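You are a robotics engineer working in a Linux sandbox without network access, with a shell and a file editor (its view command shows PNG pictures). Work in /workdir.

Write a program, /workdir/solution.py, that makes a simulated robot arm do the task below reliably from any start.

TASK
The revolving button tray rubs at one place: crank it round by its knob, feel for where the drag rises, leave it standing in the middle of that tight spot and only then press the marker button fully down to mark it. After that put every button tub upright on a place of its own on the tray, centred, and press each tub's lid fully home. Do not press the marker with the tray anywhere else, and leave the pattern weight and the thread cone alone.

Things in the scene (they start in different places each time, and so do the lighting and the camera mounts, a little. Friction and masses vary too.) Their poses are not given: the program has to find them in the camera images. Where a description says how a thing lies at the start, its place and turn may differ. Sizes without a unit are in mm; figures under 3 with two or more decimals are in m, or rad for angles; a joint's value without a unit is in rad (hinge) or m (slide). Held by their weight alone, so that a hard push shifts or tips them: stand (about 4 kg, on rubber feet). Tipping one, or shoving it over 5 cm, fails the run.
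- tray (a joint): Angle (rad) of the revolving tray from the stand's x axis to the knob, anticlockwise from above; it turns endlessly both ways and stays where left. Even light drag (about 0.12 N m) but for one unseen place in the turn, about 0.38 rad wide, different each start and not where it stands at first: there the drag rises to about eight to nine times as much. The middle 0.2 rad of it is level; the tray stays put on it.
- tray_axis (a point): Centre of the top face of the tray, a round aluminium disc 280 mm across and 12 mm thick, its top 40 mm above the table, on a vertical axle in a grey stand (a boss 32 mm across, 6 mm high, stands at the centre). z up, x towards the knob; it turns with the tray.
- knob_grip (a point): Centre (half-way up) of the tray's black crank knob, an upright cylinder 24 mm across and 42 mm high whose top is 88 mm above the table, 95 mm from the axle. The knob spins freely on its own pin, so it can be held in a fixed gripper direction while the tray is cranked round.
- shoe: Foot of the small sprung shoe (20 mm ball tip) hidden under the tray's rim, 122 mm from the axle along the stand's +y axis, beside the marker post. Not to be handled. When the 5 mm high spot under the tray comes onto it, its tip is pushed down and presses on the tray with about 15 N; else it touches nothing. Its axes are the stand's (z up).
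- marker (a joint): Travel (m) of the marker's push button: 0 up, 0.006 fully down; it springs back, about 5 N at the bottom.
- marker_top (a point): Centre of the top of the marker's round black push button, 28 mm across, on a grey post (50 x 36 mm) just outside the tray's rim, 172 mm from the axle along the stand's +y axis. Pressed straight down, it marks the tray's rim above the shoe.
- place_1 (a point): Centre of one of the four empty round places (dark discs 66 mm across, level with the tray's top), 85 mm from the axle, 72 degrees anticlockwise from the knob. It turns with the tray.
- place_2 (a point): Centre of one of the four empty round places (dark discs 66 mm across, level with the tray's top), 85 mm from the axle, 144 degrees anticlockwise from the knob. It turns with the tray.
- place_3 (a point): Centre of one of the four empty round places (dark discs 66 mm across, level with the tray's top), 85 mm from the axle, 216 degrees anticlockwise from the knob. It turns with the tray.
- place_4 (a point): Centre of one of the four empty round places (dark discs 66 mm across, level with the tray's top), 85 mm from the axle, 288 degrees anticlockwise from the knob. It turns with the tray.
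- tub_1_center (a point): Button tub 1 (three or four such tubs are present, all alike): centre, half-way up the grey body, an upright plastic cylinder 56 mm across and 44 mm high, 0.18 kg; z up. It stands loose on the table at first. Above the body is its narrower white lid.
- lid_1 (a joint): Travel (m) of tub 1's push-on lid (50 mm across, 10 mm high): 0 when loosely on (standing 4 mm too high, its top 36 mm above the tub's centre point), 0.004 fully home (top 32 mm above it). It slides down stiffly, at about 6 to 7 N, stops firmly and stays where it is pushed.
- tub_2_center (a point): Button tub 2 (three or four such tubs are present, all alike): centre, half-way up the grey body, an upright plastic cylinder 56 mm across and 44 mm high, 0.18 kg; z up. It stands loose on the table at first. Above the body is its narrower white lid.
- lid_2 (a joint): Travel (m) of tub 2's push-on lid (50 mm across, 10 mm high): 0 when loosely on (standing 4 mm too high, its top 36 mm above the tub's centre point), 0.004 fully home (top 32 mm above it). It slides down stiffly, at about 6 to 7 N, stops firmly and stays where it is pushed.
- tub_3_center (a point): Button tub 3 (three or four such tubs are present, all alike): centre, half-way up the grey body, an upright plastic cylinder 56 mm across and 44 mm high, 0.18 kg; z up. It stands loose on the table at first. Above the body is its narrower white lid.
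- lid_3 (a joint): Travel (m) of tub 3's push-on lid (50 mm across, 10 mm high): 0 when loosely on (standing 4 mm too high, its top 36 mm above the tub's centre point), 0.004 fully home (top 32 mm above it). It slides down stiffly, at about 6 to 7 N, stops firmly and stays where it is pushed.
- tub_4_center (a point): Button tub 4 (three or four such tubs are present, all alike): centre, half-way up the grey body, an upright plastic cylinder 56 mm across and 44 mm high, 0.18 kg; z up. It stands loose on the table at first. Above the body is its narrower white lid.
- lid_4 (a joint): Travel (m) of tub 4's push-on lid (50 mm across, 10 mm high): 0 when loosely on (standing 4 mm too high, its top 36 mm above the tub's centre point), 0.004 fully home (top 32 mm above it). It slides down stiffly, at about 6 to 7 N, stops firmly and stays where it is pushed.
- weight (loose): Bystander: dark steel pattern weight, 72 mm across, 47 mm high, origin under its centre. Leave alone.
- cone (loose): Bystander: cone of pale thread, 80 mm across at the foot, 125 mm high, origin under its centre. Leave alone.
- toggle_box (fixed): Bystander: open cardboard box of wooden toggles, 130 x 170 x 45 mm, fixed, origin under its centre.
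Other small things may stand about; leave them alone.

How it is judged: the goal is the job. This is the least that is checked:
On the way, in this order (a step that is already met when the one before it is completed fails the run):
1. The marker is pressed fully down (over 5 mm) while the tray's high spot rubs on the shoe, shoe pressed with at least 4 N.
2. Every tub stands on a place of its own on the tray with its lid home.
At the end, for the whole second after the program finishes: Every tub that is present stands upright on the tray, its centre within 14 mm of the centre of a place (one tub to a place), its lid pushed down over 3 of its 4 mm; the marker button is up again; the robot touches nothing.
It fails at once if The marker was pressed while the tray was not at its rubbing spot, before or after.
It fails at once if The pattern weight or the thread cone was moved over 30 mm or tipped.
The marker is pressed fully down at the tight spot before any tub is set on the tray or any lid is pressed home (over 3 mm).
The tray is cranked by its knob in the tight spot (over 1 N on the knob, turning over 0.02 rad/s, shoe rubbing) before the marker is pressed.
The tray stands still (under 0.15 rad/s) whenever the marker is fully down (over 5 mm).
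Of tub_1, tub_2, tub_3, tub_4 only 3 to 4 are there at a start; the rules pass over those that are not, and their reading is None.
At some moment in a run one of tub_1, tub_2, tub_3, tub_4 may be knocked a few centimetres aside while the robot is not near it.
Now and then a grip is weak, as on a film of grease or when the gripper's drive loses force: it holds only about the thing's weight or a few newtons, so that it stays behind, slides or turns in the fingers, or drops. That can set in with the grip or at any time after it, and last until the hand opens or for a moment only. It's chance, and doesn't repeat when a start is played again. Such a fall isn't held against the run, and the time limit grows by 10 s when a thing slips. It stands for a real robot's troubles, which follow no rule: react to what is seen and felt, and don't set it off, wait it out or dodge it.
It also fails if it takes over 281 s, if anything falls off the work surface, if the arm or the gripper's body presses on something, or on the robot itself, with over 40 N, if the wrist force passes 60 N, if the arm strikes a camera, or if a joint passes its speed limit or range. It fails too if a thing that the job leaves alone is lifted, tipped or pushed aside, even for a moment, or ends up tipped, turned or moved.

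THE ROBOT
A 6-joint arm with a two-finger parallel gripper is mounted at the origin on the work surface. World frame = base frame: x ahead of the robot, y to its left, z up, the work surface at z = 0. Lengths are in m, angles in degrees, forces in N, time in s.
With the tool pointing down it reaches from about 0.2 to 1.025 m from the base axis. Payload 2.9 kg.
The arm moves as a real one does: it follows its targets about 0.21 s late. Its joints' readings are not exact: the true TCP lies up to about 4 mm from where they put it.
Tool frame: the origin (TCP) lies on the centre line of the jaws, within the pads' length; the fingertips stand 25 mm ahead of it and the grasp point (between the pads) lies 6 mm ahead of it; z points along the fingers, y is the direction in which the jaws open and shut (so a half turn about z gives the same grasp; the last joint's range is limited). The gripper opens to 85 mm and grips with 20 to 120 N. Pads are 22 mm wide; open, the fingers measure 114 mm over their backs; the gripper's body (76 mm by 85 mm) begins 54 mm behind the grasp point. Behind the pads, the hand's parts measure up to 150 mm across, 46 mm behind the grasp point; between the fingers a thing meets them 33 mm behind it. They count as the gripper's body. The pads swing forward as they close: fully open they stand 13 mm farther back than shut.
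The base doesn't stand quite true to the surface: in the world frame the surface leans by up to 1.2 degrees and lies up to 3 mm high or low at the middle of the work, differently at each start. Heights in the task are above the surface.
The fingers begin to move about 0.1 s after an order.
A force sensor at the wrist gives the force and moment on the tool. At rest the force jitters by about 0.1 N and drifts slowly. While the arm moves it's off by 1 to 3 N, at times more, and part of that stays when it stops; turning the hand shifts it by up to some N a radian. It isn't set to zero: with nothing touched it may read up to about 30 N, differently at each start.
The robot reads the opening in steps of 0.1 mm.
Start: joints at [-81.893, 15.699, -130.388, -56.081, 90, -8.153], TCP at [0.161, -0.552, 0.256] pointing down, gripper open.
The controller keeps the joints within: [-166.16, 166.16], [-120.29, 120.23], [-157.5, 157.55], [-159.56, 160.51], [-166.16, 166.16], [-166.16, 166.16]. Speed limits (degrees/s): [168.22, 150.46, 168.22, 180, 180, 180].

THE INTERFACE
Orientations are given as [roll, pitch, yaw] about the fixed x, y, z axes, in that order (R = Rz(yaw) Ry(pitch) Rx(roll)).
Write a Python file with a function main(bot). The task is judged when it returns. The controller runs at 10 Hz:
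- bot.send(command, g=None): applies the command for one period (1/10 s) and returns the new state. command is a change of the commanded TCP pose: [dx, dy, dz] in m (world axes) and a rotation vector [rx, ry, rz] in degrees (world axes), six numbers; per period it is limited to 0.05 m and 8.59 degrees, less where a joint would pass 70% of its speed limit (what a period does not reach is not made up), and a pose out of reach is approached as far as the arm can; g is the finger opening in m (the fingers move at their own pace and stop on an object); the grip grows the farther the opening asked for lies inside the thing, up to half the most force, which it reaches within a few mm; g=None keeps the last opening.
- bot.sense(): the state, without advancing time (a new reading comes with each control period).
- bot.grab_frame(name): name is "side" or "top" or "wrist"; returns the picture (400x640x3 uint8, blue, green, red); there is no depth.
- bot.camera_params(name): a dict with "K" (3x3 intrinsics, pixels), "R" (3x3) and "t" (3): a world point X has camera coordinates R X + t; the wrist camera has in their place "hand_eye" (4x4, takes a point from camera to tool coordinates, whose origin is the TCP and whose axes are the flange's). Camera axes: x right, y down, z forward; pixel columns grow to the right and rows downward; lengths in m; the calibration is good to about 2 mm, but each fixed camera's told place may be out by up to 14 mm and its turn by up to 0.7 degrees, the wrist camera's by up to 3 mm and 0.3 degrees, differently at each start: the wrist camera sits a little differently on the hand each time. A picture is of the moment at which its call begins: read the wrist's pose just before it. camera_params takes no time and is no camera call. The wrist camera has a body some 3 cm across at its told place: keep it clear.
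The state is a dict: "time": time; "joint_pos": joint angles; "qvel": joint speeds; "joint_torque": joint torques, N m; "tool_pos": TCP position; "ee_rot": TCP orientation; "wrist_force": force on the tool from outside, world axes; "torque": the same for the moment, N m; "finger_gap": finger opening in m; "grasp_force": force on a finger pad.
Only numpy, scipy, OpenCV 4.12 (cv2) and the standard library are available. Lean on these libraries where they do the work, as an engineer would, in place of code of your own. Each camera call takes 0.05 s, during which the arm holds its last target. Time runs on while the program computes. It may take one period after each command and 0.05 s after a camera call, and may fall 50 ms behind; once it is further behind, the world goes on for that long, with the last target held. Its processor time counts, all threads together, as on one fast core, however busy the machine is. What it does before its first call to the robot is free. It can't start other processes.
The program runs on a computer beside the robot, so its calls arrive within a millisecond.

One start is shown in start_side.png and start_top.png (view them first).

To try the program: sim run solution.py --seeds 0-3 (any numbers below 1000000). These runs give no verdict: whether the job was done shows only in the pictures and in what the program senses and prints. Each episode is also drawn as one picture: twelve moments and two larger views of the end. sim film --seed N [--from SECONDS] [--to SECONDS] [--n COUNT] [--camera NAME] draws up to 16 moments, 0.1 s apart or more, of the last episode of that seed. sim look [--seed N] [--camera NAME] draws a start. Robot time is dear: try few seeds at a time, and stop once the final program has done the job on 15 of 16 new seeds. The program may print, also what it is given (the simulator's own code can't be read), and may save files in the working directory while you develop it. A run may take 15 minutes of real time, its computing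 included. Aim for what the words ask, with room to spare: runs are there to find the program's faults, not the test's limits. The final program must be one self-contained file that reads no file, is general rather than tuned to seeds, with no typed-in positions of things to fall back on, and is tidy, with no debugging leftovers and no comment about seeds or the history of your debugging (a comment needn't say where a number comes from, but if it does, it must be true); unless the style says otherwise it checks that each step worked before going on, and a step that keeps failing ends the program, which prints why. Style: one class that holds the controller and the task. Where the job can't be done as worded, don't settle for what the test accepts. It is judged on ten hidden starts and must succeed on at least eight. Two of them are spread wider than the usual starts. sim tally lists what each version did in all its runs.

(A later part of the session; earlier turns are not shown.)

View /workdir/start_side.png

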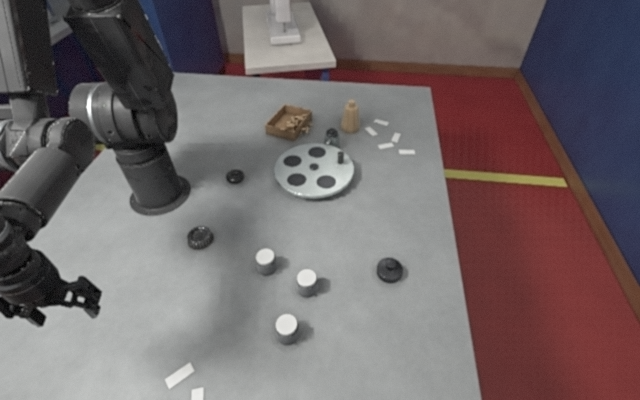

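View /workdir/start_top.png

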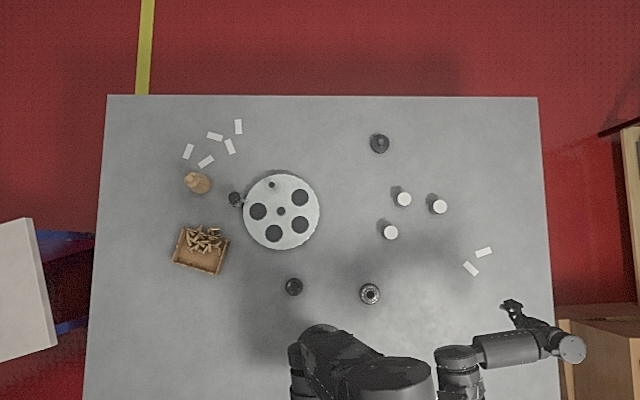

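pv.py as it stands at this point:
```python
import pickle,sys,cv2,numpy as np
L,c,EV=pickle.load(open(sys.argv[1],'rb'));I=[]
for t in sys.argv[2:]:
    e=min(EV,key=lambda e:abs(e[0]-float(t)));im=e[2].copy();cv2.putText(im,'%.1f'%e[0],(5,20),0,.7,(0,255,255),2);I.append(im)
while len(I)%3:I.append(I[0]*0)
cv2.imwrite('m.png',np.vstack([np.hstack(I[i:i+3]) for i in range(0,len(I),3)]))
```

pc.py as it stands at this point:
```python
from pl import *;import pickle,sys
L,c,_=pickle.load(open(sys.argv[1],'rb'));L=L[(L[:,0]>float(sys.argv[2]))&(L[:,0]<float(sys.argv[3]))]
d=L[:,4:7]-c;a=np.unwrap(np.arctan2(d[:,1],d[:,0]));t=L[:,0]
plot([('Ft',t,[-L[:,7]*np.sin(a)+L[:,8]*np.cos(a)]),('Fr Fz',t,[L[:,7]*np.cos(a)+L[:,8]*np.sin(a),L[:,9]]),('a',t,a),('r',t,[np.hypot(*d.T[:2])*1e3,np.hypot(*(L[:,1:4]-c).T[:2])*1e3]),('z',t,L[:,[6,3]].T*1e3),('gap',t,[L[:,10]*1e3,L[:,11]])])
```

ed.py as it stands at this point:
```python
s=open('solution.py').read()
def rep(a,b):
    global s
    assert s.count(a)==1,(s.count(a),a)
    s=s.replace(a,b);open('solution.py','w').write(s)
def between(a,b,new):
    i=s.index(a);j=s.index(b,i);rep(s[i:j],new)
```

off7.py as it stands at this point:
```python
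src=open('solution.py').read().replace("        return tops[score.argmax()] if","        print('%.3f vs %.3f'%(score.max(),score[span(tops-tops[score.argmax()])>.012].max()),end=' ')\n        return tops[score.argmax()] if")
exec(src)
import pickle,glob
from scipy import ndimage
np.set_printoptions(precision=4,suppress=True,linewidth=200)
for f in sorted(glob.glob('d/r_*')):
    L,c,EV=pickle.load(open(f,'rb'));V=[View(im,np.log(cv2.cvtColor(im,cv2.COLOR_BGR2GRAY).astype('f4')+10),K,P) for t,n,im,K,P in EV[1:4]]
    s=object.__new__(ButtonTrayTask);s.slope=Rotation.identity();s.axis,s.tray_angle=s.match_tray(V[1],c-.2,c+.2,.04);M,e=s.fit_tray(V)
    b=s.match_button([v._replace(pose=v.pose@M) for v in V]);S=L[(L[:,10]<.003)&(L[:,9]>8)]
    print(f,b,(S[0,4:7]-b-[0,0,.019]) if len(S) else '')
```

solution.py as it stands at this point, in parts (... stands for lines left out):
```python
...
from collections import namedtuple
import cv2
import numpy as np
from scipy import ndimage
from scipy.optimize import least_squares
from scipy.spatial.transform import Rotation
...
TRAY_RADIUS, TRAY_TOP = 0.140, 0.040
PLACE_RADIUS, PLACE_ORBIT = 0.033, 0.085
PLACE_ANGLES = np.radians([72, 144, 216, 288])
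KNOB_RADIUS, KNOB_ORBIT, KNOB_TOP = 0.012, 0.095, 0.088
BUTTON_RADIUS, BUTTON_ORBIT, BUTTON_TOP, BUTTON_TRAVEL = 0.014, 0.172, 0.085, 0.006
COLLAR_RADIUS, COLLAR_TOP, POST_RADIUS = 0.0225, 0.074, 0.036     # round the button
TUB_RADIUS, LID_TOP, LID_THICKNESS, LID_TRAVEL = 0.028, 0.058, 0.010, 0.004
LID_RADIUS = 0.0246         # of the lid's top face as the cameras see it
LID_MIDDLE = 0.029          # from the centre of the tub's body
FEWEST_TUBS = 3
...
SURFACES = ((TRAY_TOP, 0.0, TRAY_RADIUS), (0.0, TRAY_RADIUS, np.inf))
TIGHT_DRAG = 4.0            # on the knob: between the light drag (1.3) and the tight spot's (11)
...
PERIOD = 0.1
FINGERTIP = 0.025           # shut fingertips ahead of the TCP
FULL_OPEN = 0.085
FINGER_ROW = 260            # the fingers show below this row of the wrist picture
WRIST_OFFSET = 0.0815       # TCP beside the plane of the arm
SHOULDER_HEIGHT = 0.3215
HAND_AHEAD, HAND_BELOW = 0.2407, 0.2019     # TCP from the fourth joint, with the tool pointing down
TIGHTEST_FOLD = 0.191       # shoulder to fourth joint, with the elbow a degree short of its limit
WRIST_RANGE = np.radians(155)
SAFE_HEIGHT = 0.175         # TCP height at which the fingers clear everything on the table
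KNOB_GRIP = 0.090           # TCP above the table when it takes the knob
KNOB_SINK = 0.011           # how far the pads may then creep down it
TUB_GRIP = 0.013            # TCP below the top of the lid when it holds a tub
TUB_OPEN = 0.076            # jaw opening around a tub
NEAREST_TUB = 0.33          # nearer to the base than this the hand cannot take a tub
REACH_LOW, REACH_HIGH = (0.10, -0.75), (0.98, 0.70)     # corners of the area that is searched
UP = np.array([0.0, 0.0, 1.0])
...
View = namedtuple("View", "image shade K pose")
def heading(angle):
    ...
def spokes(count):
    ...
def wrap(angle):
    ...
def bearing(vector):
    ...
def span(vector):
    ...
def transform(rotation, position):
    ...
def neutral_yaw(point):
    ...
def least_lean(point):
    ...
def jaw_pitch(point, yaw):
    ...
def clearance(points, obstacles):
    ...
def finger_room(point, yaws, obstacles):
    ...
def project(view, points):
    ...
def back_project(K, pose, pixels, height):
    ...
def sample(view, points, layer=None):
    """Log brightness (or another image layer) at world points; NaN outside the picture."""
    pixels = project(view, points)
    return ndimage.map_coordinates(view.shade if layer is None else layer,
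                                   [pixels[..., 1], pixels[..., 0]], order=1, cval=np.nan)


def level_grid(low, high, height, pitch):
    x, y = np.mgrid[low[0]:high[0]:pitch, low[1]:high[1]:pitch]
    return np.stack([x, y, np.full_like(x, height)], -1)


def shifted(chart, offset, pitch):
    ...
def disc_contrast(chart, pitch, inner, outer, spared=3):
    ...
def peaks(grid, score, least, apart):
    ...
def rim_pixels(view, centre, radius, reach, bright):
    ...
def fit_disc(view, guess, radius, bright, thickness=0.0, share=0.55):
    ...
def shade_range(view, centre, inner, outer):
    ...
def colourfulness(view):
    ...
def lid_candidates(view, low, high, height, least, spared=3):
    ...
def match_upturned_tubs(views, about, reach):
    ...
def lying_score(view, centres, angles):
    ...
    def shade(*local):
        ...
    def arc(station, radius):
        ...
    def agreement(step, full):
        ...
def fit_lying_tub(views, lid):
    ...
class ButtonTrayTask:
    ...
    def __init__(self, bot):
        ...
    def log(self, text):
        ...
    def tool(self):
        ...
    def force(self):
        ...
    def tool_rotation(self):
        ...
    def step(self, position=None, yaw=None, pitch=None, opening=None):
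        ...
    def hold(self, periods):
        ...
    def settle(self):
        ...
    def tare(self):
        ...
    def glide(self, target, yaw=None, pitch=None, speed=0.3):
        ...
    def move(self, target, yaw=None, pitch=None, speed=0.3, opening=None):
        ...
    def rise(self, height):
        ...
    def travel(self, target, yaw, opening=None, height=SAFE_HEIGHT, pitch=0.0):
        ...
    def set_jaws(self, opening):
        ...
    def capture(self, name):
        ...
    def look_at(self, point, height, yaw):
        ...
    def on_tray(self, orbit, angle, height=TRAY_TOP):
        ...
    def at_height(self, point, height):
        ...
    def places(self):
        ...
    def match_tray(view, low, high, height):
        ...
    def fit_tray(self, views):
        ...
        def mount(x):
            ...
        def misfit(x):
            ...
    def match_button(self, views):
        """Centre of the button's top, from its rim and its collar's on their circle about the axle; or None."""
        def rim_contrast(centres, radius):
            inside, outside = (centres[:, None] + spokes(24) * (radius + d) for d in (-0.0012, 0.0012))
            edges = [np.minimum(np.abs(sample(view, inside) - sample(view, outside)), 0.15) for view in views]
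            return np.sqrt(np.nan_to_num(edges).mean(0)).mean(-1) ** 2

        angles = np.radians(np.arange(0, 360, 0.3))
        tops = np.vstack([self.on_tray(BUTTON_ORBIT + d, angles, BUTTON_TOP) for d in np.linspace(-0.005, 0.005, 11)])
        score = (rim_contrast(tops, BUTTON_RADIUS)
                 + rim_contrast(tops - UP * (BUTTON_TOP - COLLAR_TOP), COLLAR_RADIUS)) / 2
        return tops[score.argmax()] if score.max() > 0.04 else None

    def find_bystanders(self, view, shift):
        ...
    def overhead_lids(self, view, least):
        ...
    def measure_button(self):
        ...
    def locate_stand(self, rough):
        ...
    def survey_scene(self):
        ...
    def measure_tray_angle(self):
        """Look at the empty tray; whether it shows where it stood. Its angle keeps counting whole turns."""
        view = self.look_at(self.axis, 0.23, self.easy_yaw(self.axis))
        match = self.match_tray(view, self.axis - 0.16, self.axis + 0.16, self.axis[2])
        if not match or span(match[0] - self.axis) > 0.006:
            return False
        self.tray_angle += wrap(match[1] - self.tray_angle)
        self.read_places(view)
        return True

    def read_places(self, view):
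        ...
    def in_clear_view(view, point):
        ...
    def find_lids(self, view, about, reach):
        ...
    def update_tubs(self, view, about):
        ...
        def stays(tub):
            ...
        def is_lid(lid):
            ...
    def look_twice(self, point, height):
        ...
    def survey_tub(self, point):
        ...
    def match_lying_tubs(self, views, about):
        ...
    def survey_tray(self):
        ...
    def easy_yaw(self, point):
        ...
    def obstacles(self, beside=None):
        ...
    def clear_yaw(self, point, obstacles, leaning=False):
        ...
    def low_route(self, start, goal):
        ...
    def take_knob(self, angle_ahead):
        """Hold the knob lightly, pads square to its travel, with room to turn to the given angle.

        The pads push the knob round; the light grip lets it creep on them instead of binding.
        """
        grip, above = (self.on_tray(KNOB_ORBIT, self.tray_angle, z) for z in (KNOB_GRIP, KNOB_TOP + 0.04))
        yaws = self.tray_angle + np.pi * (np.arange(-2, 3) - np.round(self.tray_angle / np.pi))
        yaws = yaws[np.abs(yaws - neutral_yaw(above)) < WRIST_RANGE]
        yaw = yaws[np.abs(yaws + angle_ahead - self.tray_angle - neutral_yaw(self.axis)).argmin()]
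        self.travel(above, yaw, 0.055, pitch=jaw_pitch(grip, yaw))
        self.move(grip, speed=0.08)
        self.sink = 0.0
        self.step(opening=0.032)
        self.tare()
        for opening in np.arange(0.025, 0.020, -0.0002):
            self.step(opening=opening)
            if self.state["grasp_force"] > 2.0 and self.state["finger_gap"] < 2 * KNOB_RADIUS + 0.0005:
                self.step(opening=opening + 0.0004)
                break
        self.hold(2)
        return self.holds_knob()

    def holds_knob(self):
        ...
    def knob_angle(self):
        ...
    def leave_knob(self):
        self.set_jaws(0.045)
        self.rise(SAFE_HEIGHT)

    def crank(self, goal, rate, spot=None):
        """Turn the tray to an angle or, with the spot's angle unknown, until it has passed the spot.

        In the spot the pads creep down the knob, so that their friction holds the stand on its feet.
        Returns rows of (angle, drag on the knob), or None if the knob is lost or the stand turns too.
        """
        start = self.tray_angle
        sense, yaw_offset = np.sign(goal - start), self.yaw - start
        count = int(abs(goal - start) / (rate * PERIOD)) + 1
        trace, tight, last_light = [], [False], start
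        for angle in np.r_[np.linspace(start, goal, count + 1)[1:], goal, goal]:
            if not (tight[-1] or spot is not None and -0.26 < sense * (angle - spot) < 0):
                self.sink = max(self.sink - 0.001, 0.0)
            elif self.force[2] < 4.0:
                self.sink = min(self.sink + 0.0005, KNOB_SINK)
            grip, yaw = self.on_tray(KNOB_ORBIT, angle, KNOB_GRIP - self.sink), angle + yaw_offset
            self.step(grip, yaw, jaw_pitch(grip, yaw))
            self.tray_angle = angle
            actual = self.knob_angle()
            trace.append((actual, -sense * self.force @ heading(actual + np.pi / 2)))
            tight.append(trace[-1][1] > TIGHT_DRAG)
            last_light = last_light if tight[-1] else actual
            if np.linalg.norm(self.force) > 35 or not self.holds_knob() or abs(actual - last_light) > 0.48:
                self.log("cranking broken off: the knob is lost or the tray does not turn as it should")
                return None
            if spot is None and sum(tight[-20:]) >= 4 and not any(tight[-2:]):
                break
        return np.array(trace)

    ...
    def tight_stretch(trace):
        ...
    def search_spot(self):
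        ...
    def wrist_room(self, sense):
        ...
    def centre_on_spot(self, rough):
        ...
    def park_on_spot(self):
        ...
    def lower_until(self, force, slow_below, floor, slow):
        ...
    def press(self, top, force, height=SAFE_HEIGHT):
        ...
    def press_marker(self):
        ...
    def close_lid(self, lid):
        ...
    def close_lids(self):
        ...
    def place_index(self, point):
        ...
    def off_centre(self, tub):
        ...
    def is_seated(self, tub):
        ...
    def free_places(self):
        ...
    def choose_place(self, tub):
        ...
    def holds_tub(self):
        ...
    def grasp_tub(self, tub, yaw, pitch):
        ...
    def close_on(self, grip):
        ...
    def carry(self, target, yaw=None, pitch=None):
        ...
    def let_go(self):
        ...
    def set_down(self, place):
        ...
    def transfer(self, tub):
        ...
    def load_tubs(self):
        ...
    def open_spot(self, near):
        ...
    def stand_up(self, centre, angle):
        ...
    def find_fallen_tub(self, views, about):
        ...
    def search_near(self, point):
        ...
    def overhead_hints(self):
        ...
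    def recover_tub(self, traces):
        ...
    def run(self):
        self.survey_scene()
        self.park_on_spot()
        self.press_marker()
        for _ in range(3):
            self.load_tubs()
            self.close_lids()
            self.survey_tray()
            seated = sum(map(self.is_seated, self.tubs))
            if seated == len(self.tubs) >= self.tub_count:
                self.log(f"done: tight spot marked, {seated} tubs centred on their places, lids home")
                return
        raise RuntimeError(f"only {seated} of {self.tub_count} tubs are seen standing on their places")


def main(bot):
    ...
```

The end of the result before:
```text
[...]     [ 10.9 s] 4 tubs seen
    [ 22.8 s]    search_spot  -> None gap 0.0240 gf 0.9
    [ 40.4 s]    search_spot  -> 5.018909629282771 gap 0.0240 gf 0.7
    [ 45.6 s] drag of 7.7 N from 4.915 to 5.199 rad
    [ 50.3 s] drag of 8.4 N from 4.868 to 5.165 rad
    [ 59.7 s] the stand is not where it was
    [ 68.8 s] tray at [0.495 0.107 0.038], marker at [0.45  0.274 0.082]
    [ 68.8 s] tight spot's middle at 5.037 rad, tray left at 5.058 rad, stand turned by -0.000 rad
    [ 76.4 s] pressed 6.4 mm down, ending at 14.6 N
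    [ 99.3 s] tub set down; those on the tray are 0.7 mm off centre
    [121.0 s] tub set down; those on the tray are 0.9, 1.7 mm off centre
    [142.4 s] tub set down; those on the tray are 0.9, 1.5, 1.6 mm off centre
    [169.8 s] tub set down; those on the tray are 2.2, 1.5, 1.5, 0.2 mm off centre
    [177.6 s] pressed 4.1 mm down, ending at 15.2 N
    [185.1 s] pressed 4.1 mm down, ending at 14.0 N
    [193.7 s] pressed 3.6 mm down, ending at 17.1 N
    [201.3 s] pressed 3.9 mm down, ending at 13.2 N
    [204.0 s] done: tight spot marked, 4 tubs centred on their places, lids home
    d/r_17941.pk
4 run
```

```bash
cd /workdir; sed -e "s#glob.glob('d/r_\*')#['d/r_17941.pk','d/r_25615.pk','d/r_36198.pk','d/r_27743.pk']#" off7.py > off8.py; cat >> off8.py <<'E'
    for t,n,im,K,P in EV[4:14]:
        if t<70 and P[2,3]<.42:
            v=View(im,np.log(cv2.cvtColor(im,cv2.COLOR_BGR2GRAY).astype('f4')+10),K,P);m=s.match_tray(v,c-.16,c+.16,c[2]);print('  %.1f'%t,s.match_button([v]),m and m[0]-c)
E
python3 off8.py; python3 pv.py d/r_17941.pk 10.9 56 58 59.7 160 165; cp m.png m1.png; python3 pc.py d/r_25615.pk 27 45
```

View /workdir/m1.png

View /workdir/m.png

```text
0.100 vs 0.057 d/r_17941.pk [0.4529 0.2705 0.0827] [-0.0031  0.0032  0.0038]
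0.128 vs 0.092   10.9 [0.4502 0.2739 0.0827] None
0.118 vs 0.109   25.6 [0.65   0.0278 0.0819] [-0.001 -0.001  0.   ]
0.120 vs 0.103   55.8 [0.6398 0.005  0.082 ] [-0.001  0.002  0.   ]
0.142 vs 0.132   57.4 [0.6687 0.0968 0.0816] [-0.004  0.005  0.   ]
0.128 vs 0.127   59.7 [0.318  0.1049 0.0839] [-0.001  0.002  0.   ]
0.135 vs 0.120   64.4 [0.4516 0.2722 0.0827] [ 0.002 -0.001  0.   ]
0.128 vs 0.095   68.8 [0.4505 0.2729 0.0827] [-0.001 -0.001  0.   ]
0.079 vs 0.056 d/r_25615.pk [0.62   0.1976 0.0887] [-0.0018 -0.0026  0.0016]
0.114 vs 0.086   10.9 [0.62   0.1946 0.0887] None
0.078 vs 0.074   46.4 [ 0.7244 -0.1113  0.0851] [ 0.002 -0.001  0.   ]
0.119 vs 0.080   47.9 [0.6182 0.1956 0.0887] None
0.000 vs 0.000   61.3 None None
0.002 vs 0.002   63.5 None None
0.118 vs 0.065 d/r_27743.pk [0.5136 0.0958 0.0817] [-0.0006 -0.0016  0.0033]
0.115 vs 0.079   10.4 [0.514  0.0948 0.0817] None
0.098 vs 0.087   46.7 [ 0.7169 -0.1673  0.0819] [-0.001 -0.001  0.   ]
0.103 vs 0.081   48.4 [0.5131 0.0945 0.0817] [-0.001 -0.001  0.   ]
0.057 vs 0.048   60.2 [ 0.712  -0.1786  0.0819] None
0.069 vs 0.065   62.3 [ 0.7034 -0.1808  0.0818] None
0.103 vs 0.081 d/r_36198.pk [0.5241 0.3727 0.0878] [ 0.0001 -0.0014  0.0024]
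0.142 vs 0.138   11.6 [0.3645 0.1893 0.089 ] None
0.127 vs 0.092   13.5 [0.5241 0.3717 0.0878] None
0.115 vs 0.106   29.4 [0.6978 0.154  0.0864] [-0.001 -0.001  0.   ]
0.112 vs 0.089   57.2 [0.5758 0.0302 0.0873] [-0.001 -0.001  0.   ]
0.129 vs 0.085   58.6 [0.5241 0.3717 0.0878] None
```

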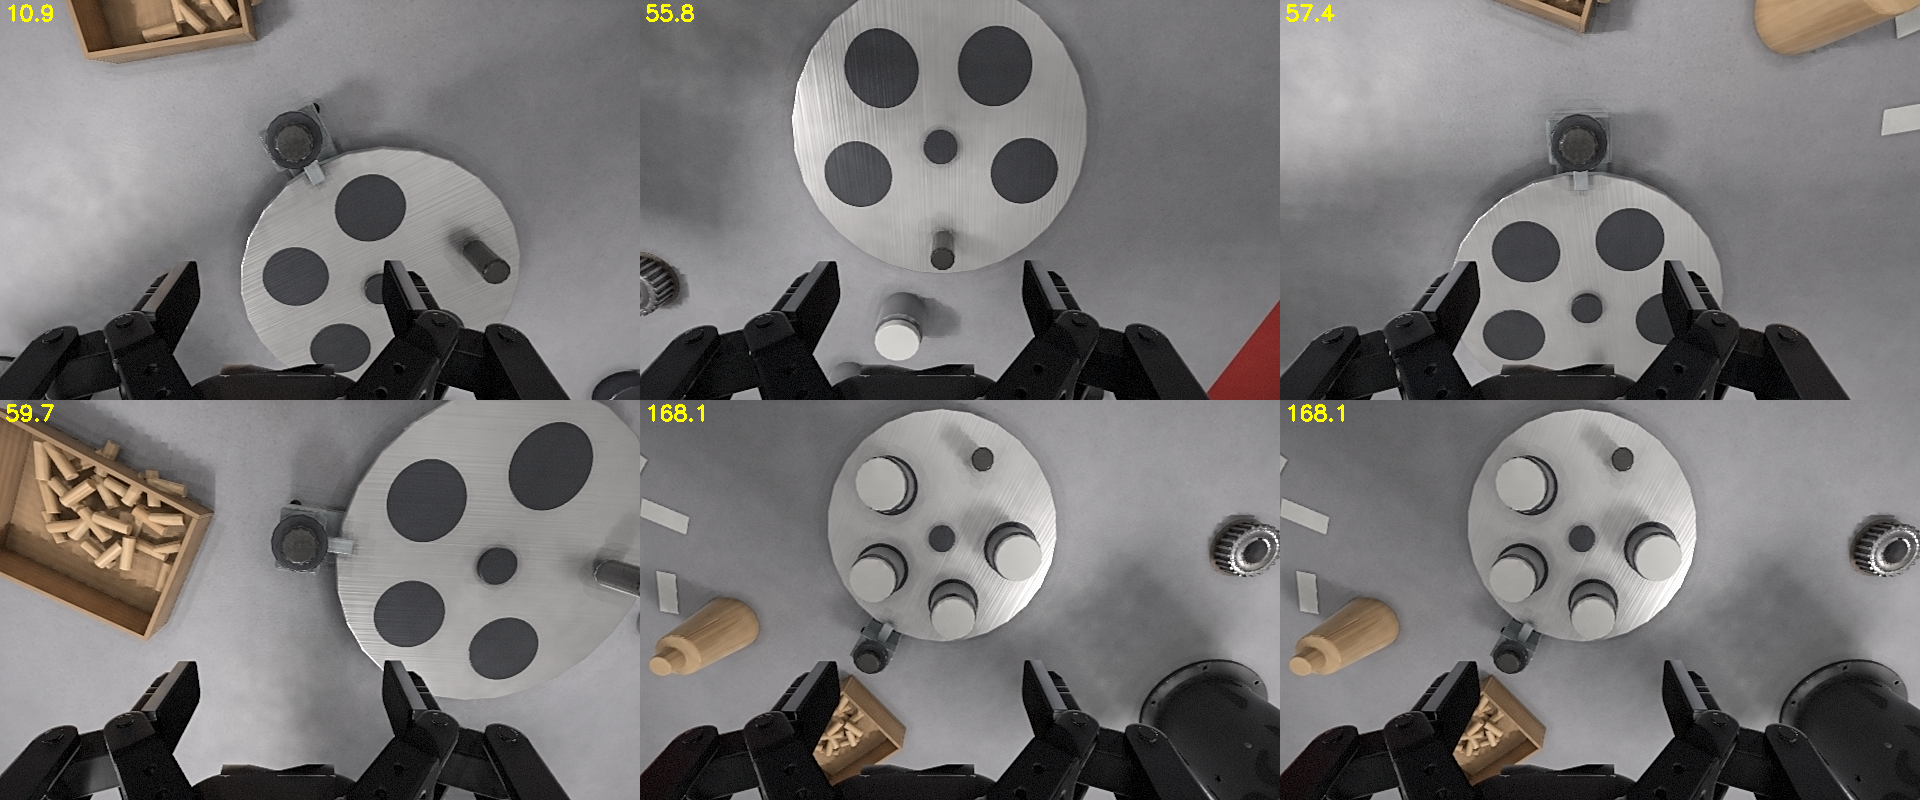

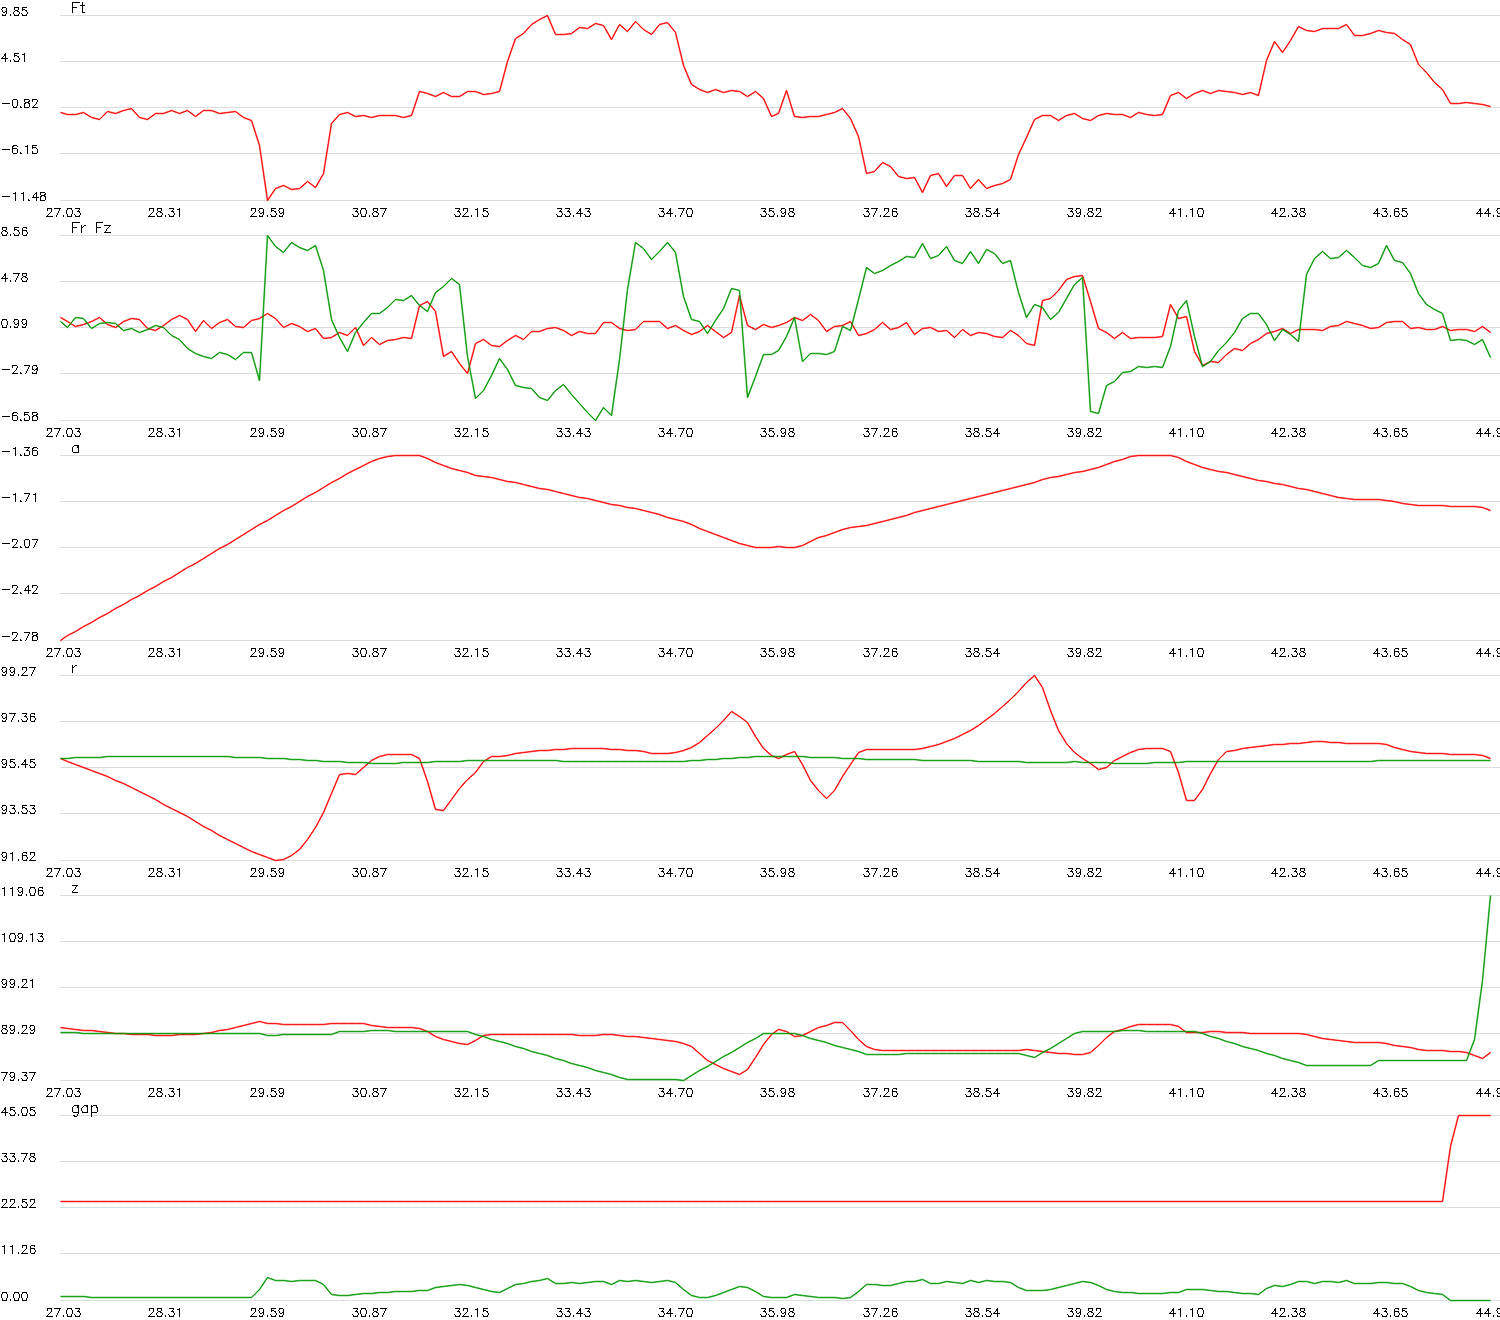

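```bash
cd /workdir; python3 - <<'E'
from ed import rep,between
rep("def level_grid",'''def without_fingers(view):
    """The wrist view with the open hand blanked out of its brightness."""
    shade = view.shade.copy()
    shade[FINGER_ROW:, :205] = shade[FINGER_ROW:, 370:] = shade[360:] = np.nan
    return view._replace(shade=shade)


def level_grid''')
rep("        angles = np.radians(np.arange(0, 360, 0.3))\n","        views = [without_fingers(view) for view in views]\n        angles = np.radians(np.arange(0, 360, 0.3))\n")
rep("so that their friction holds the stand on its feet","so that their friction does not lift the stand")
rep("span(match[0] - self.axis) > 0.006","span(match[0] - self.axis) > 0.005")
s=open('solution.py').read()
s=s.replace("KNOB_GRIP - self.sink), angle","KNOB_GRIP + (self.sink-.009 if self.state['time']<46 else -self.sink)), angle").replace("self.force[2] < 4.0","self.force[2] < 4.0 or self.state['time']<46").replace("opening + 0.0004","opening + (0.0004 if self.state['time']>46 else 0)").replace("        self.press_marker()\n","        self.press_marker()\n        return\n")
open('ta.py','w').write(s)
E
python3 off7.py | cut -c1-70; python3 off8.py | cut -c1-60|head -9; sim run ta.py --seeds 106
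```

```text
0.095 vs 0.049 d/r_12237.pk [0.5813 0.1763 0.0812] [-0.0003 -0.0014  0
0.083 vs 0.042 d/r_1252.pk [0.4853 0.2294 0.0795] [ 0.0004 -0.0002  0.
0.093 vs 0.054 d/r_14631.pk [0.4385 0.2488 0.0859] [ 0.0019 -0.0005  0
0.075 vs 0.043 d/r_17615.pk [0.6297 0.3252 0.0835] [0.0015 0.001  0.00
0.100 vs 0.047 d/r_17941.pk [0.4529 0.2705 0.0827] [-0.0031  0.0032  0
0.091 vs 0.047 d/r_18742.pk [0.5789 0.2037 0.0869] [ 0.0003 -0.0015  0
0.086 vs 0.043 d/r_20857.pk [0.5265 0.2097 0.0841] [-0.0006 -0.0014  0
0.091 vs 0.048 d/r_2353.pk [0.6338 0.2915 0.0912] [-0.0025 -0.001   0.
0.079 vs 0.056 d/r_25615.pk [0.62   0.1976 0.0887] [-0.0018 -0.0026  0
0.088 vs 0.055 d/r_25689.pk [0.5702 0.2823 0.0877] [ 0.0019 -0.0016  0
0.096 vs 0.054 d/r_26259.pk [0.493  0.2594 0.0851] [ 0.0004 -0.0013  0
0.104 vs 0.062 d/r_27743.pk [0.5136 0.0958 0.0817] [-0.0006 -0.0016  0
0.109 vs 0.061 d/r_34402.pk [0.519  0.1839 0.0787] [-0.002   0.0023  0
0.122 vs 0.069 d/r_35812.pk [0.5005 0.215  0.086 ] [ 0.0011 -0.0009  0
0.103 vs 0.081 d/r_36198.pk [0.5241 0.3727 0.0878] [ 0.0001 -0.0014  0
0.108 vs 0.066 d/r_38511.pk [0.5235 0.2573 0.0872] [-0.0003  0.0026  0
0.090 vs 0.046 d/r_5538.pk [0.5213 0.2473 0.084 ] [ 0.0005 -0.0003  0.
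0.091 vs 0.052 d/r_613.pk [0.595  0.3242 0.0906] [ 0.0002 -0.0013  0.0
0.098 vs 0.055 d/r_6876.pk [0.6433 0.2416 0.0869] [0.0013 0.0024 0.003
0.083 vs 0.040 d/r_7222.pk [0.5944 0.3154 0.0869] [0.0023 0.002  0.000
0.100 vs 0.047 d/r_17941.pk [0.4529 0.2705 0.0827] [-0.0031 
0.128 vs 0.092   10.9 [0.4502 0.2739 0.0827] None
0.066 vs 0.060   25.6 [ 0.5005 -0.0701  0.0831] [-0.001 -0.0
0.079 vs 0.066   55.8 [ 0.5438 -0.0581  0.0828] [-0.001  0.0
0.132 vs 0.089   57.4 [0.4491 0.2746 0.0827] [-0.004  0.005 
0.126 vs 0.090   59.7 [0.451  0.271  0.0827] [-0.001  0.002 
0.135 vs 0.076   64.4 [0.4516 0.2722 0.0827] [ 0.002 -0.001 
0.128 vs 0.087   68.8 [0.4505 0.2729 0.0827] [-0.001 -0.001 
0.079 vs 0.056 d/r_25615.pk [0.62   0.1976 0.0887] [-0.0018 
seed 106: ran (88.48 s, 1.43 s of it while the program computed)
  peaks (forces smoothed over 0.04 s; joint_speed as a share of its limit): {'wrist_N': 15.57, 'joint_speed': 0.46}
  printed:
    [ 11.0 s] tray at [0.621 0.024 0.041], marker at [0.619 0.195 0.089]
    [ 11.0 s] 3 tubs seen
    [ 31.0 s] cranking broken off: the knob is lost or the tray does not turn as it should
    [ 33.6 s] the stand is not where it was
    [ 51.9 s] tray at [0.643 0.022 0.041], marker at [0.615 0.192 0.088]
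    [ 65.2 s] drag of 8.8 N from 4.555 to 4.863 rad
    [ 69.9 s] drag of 8.8 N from 4.535 to 4.825 rad
    [ 77.8 s] tight spot's middle at 4.694 rad, tray left at 4.681 rad, stand turned by -0.005 rad
    [ 86.7 s] pressed 6.4 mm down, ending at 13.0 N
seed 106 drawn, picture: /workdir/pics/film_46_106.png
1 run
```

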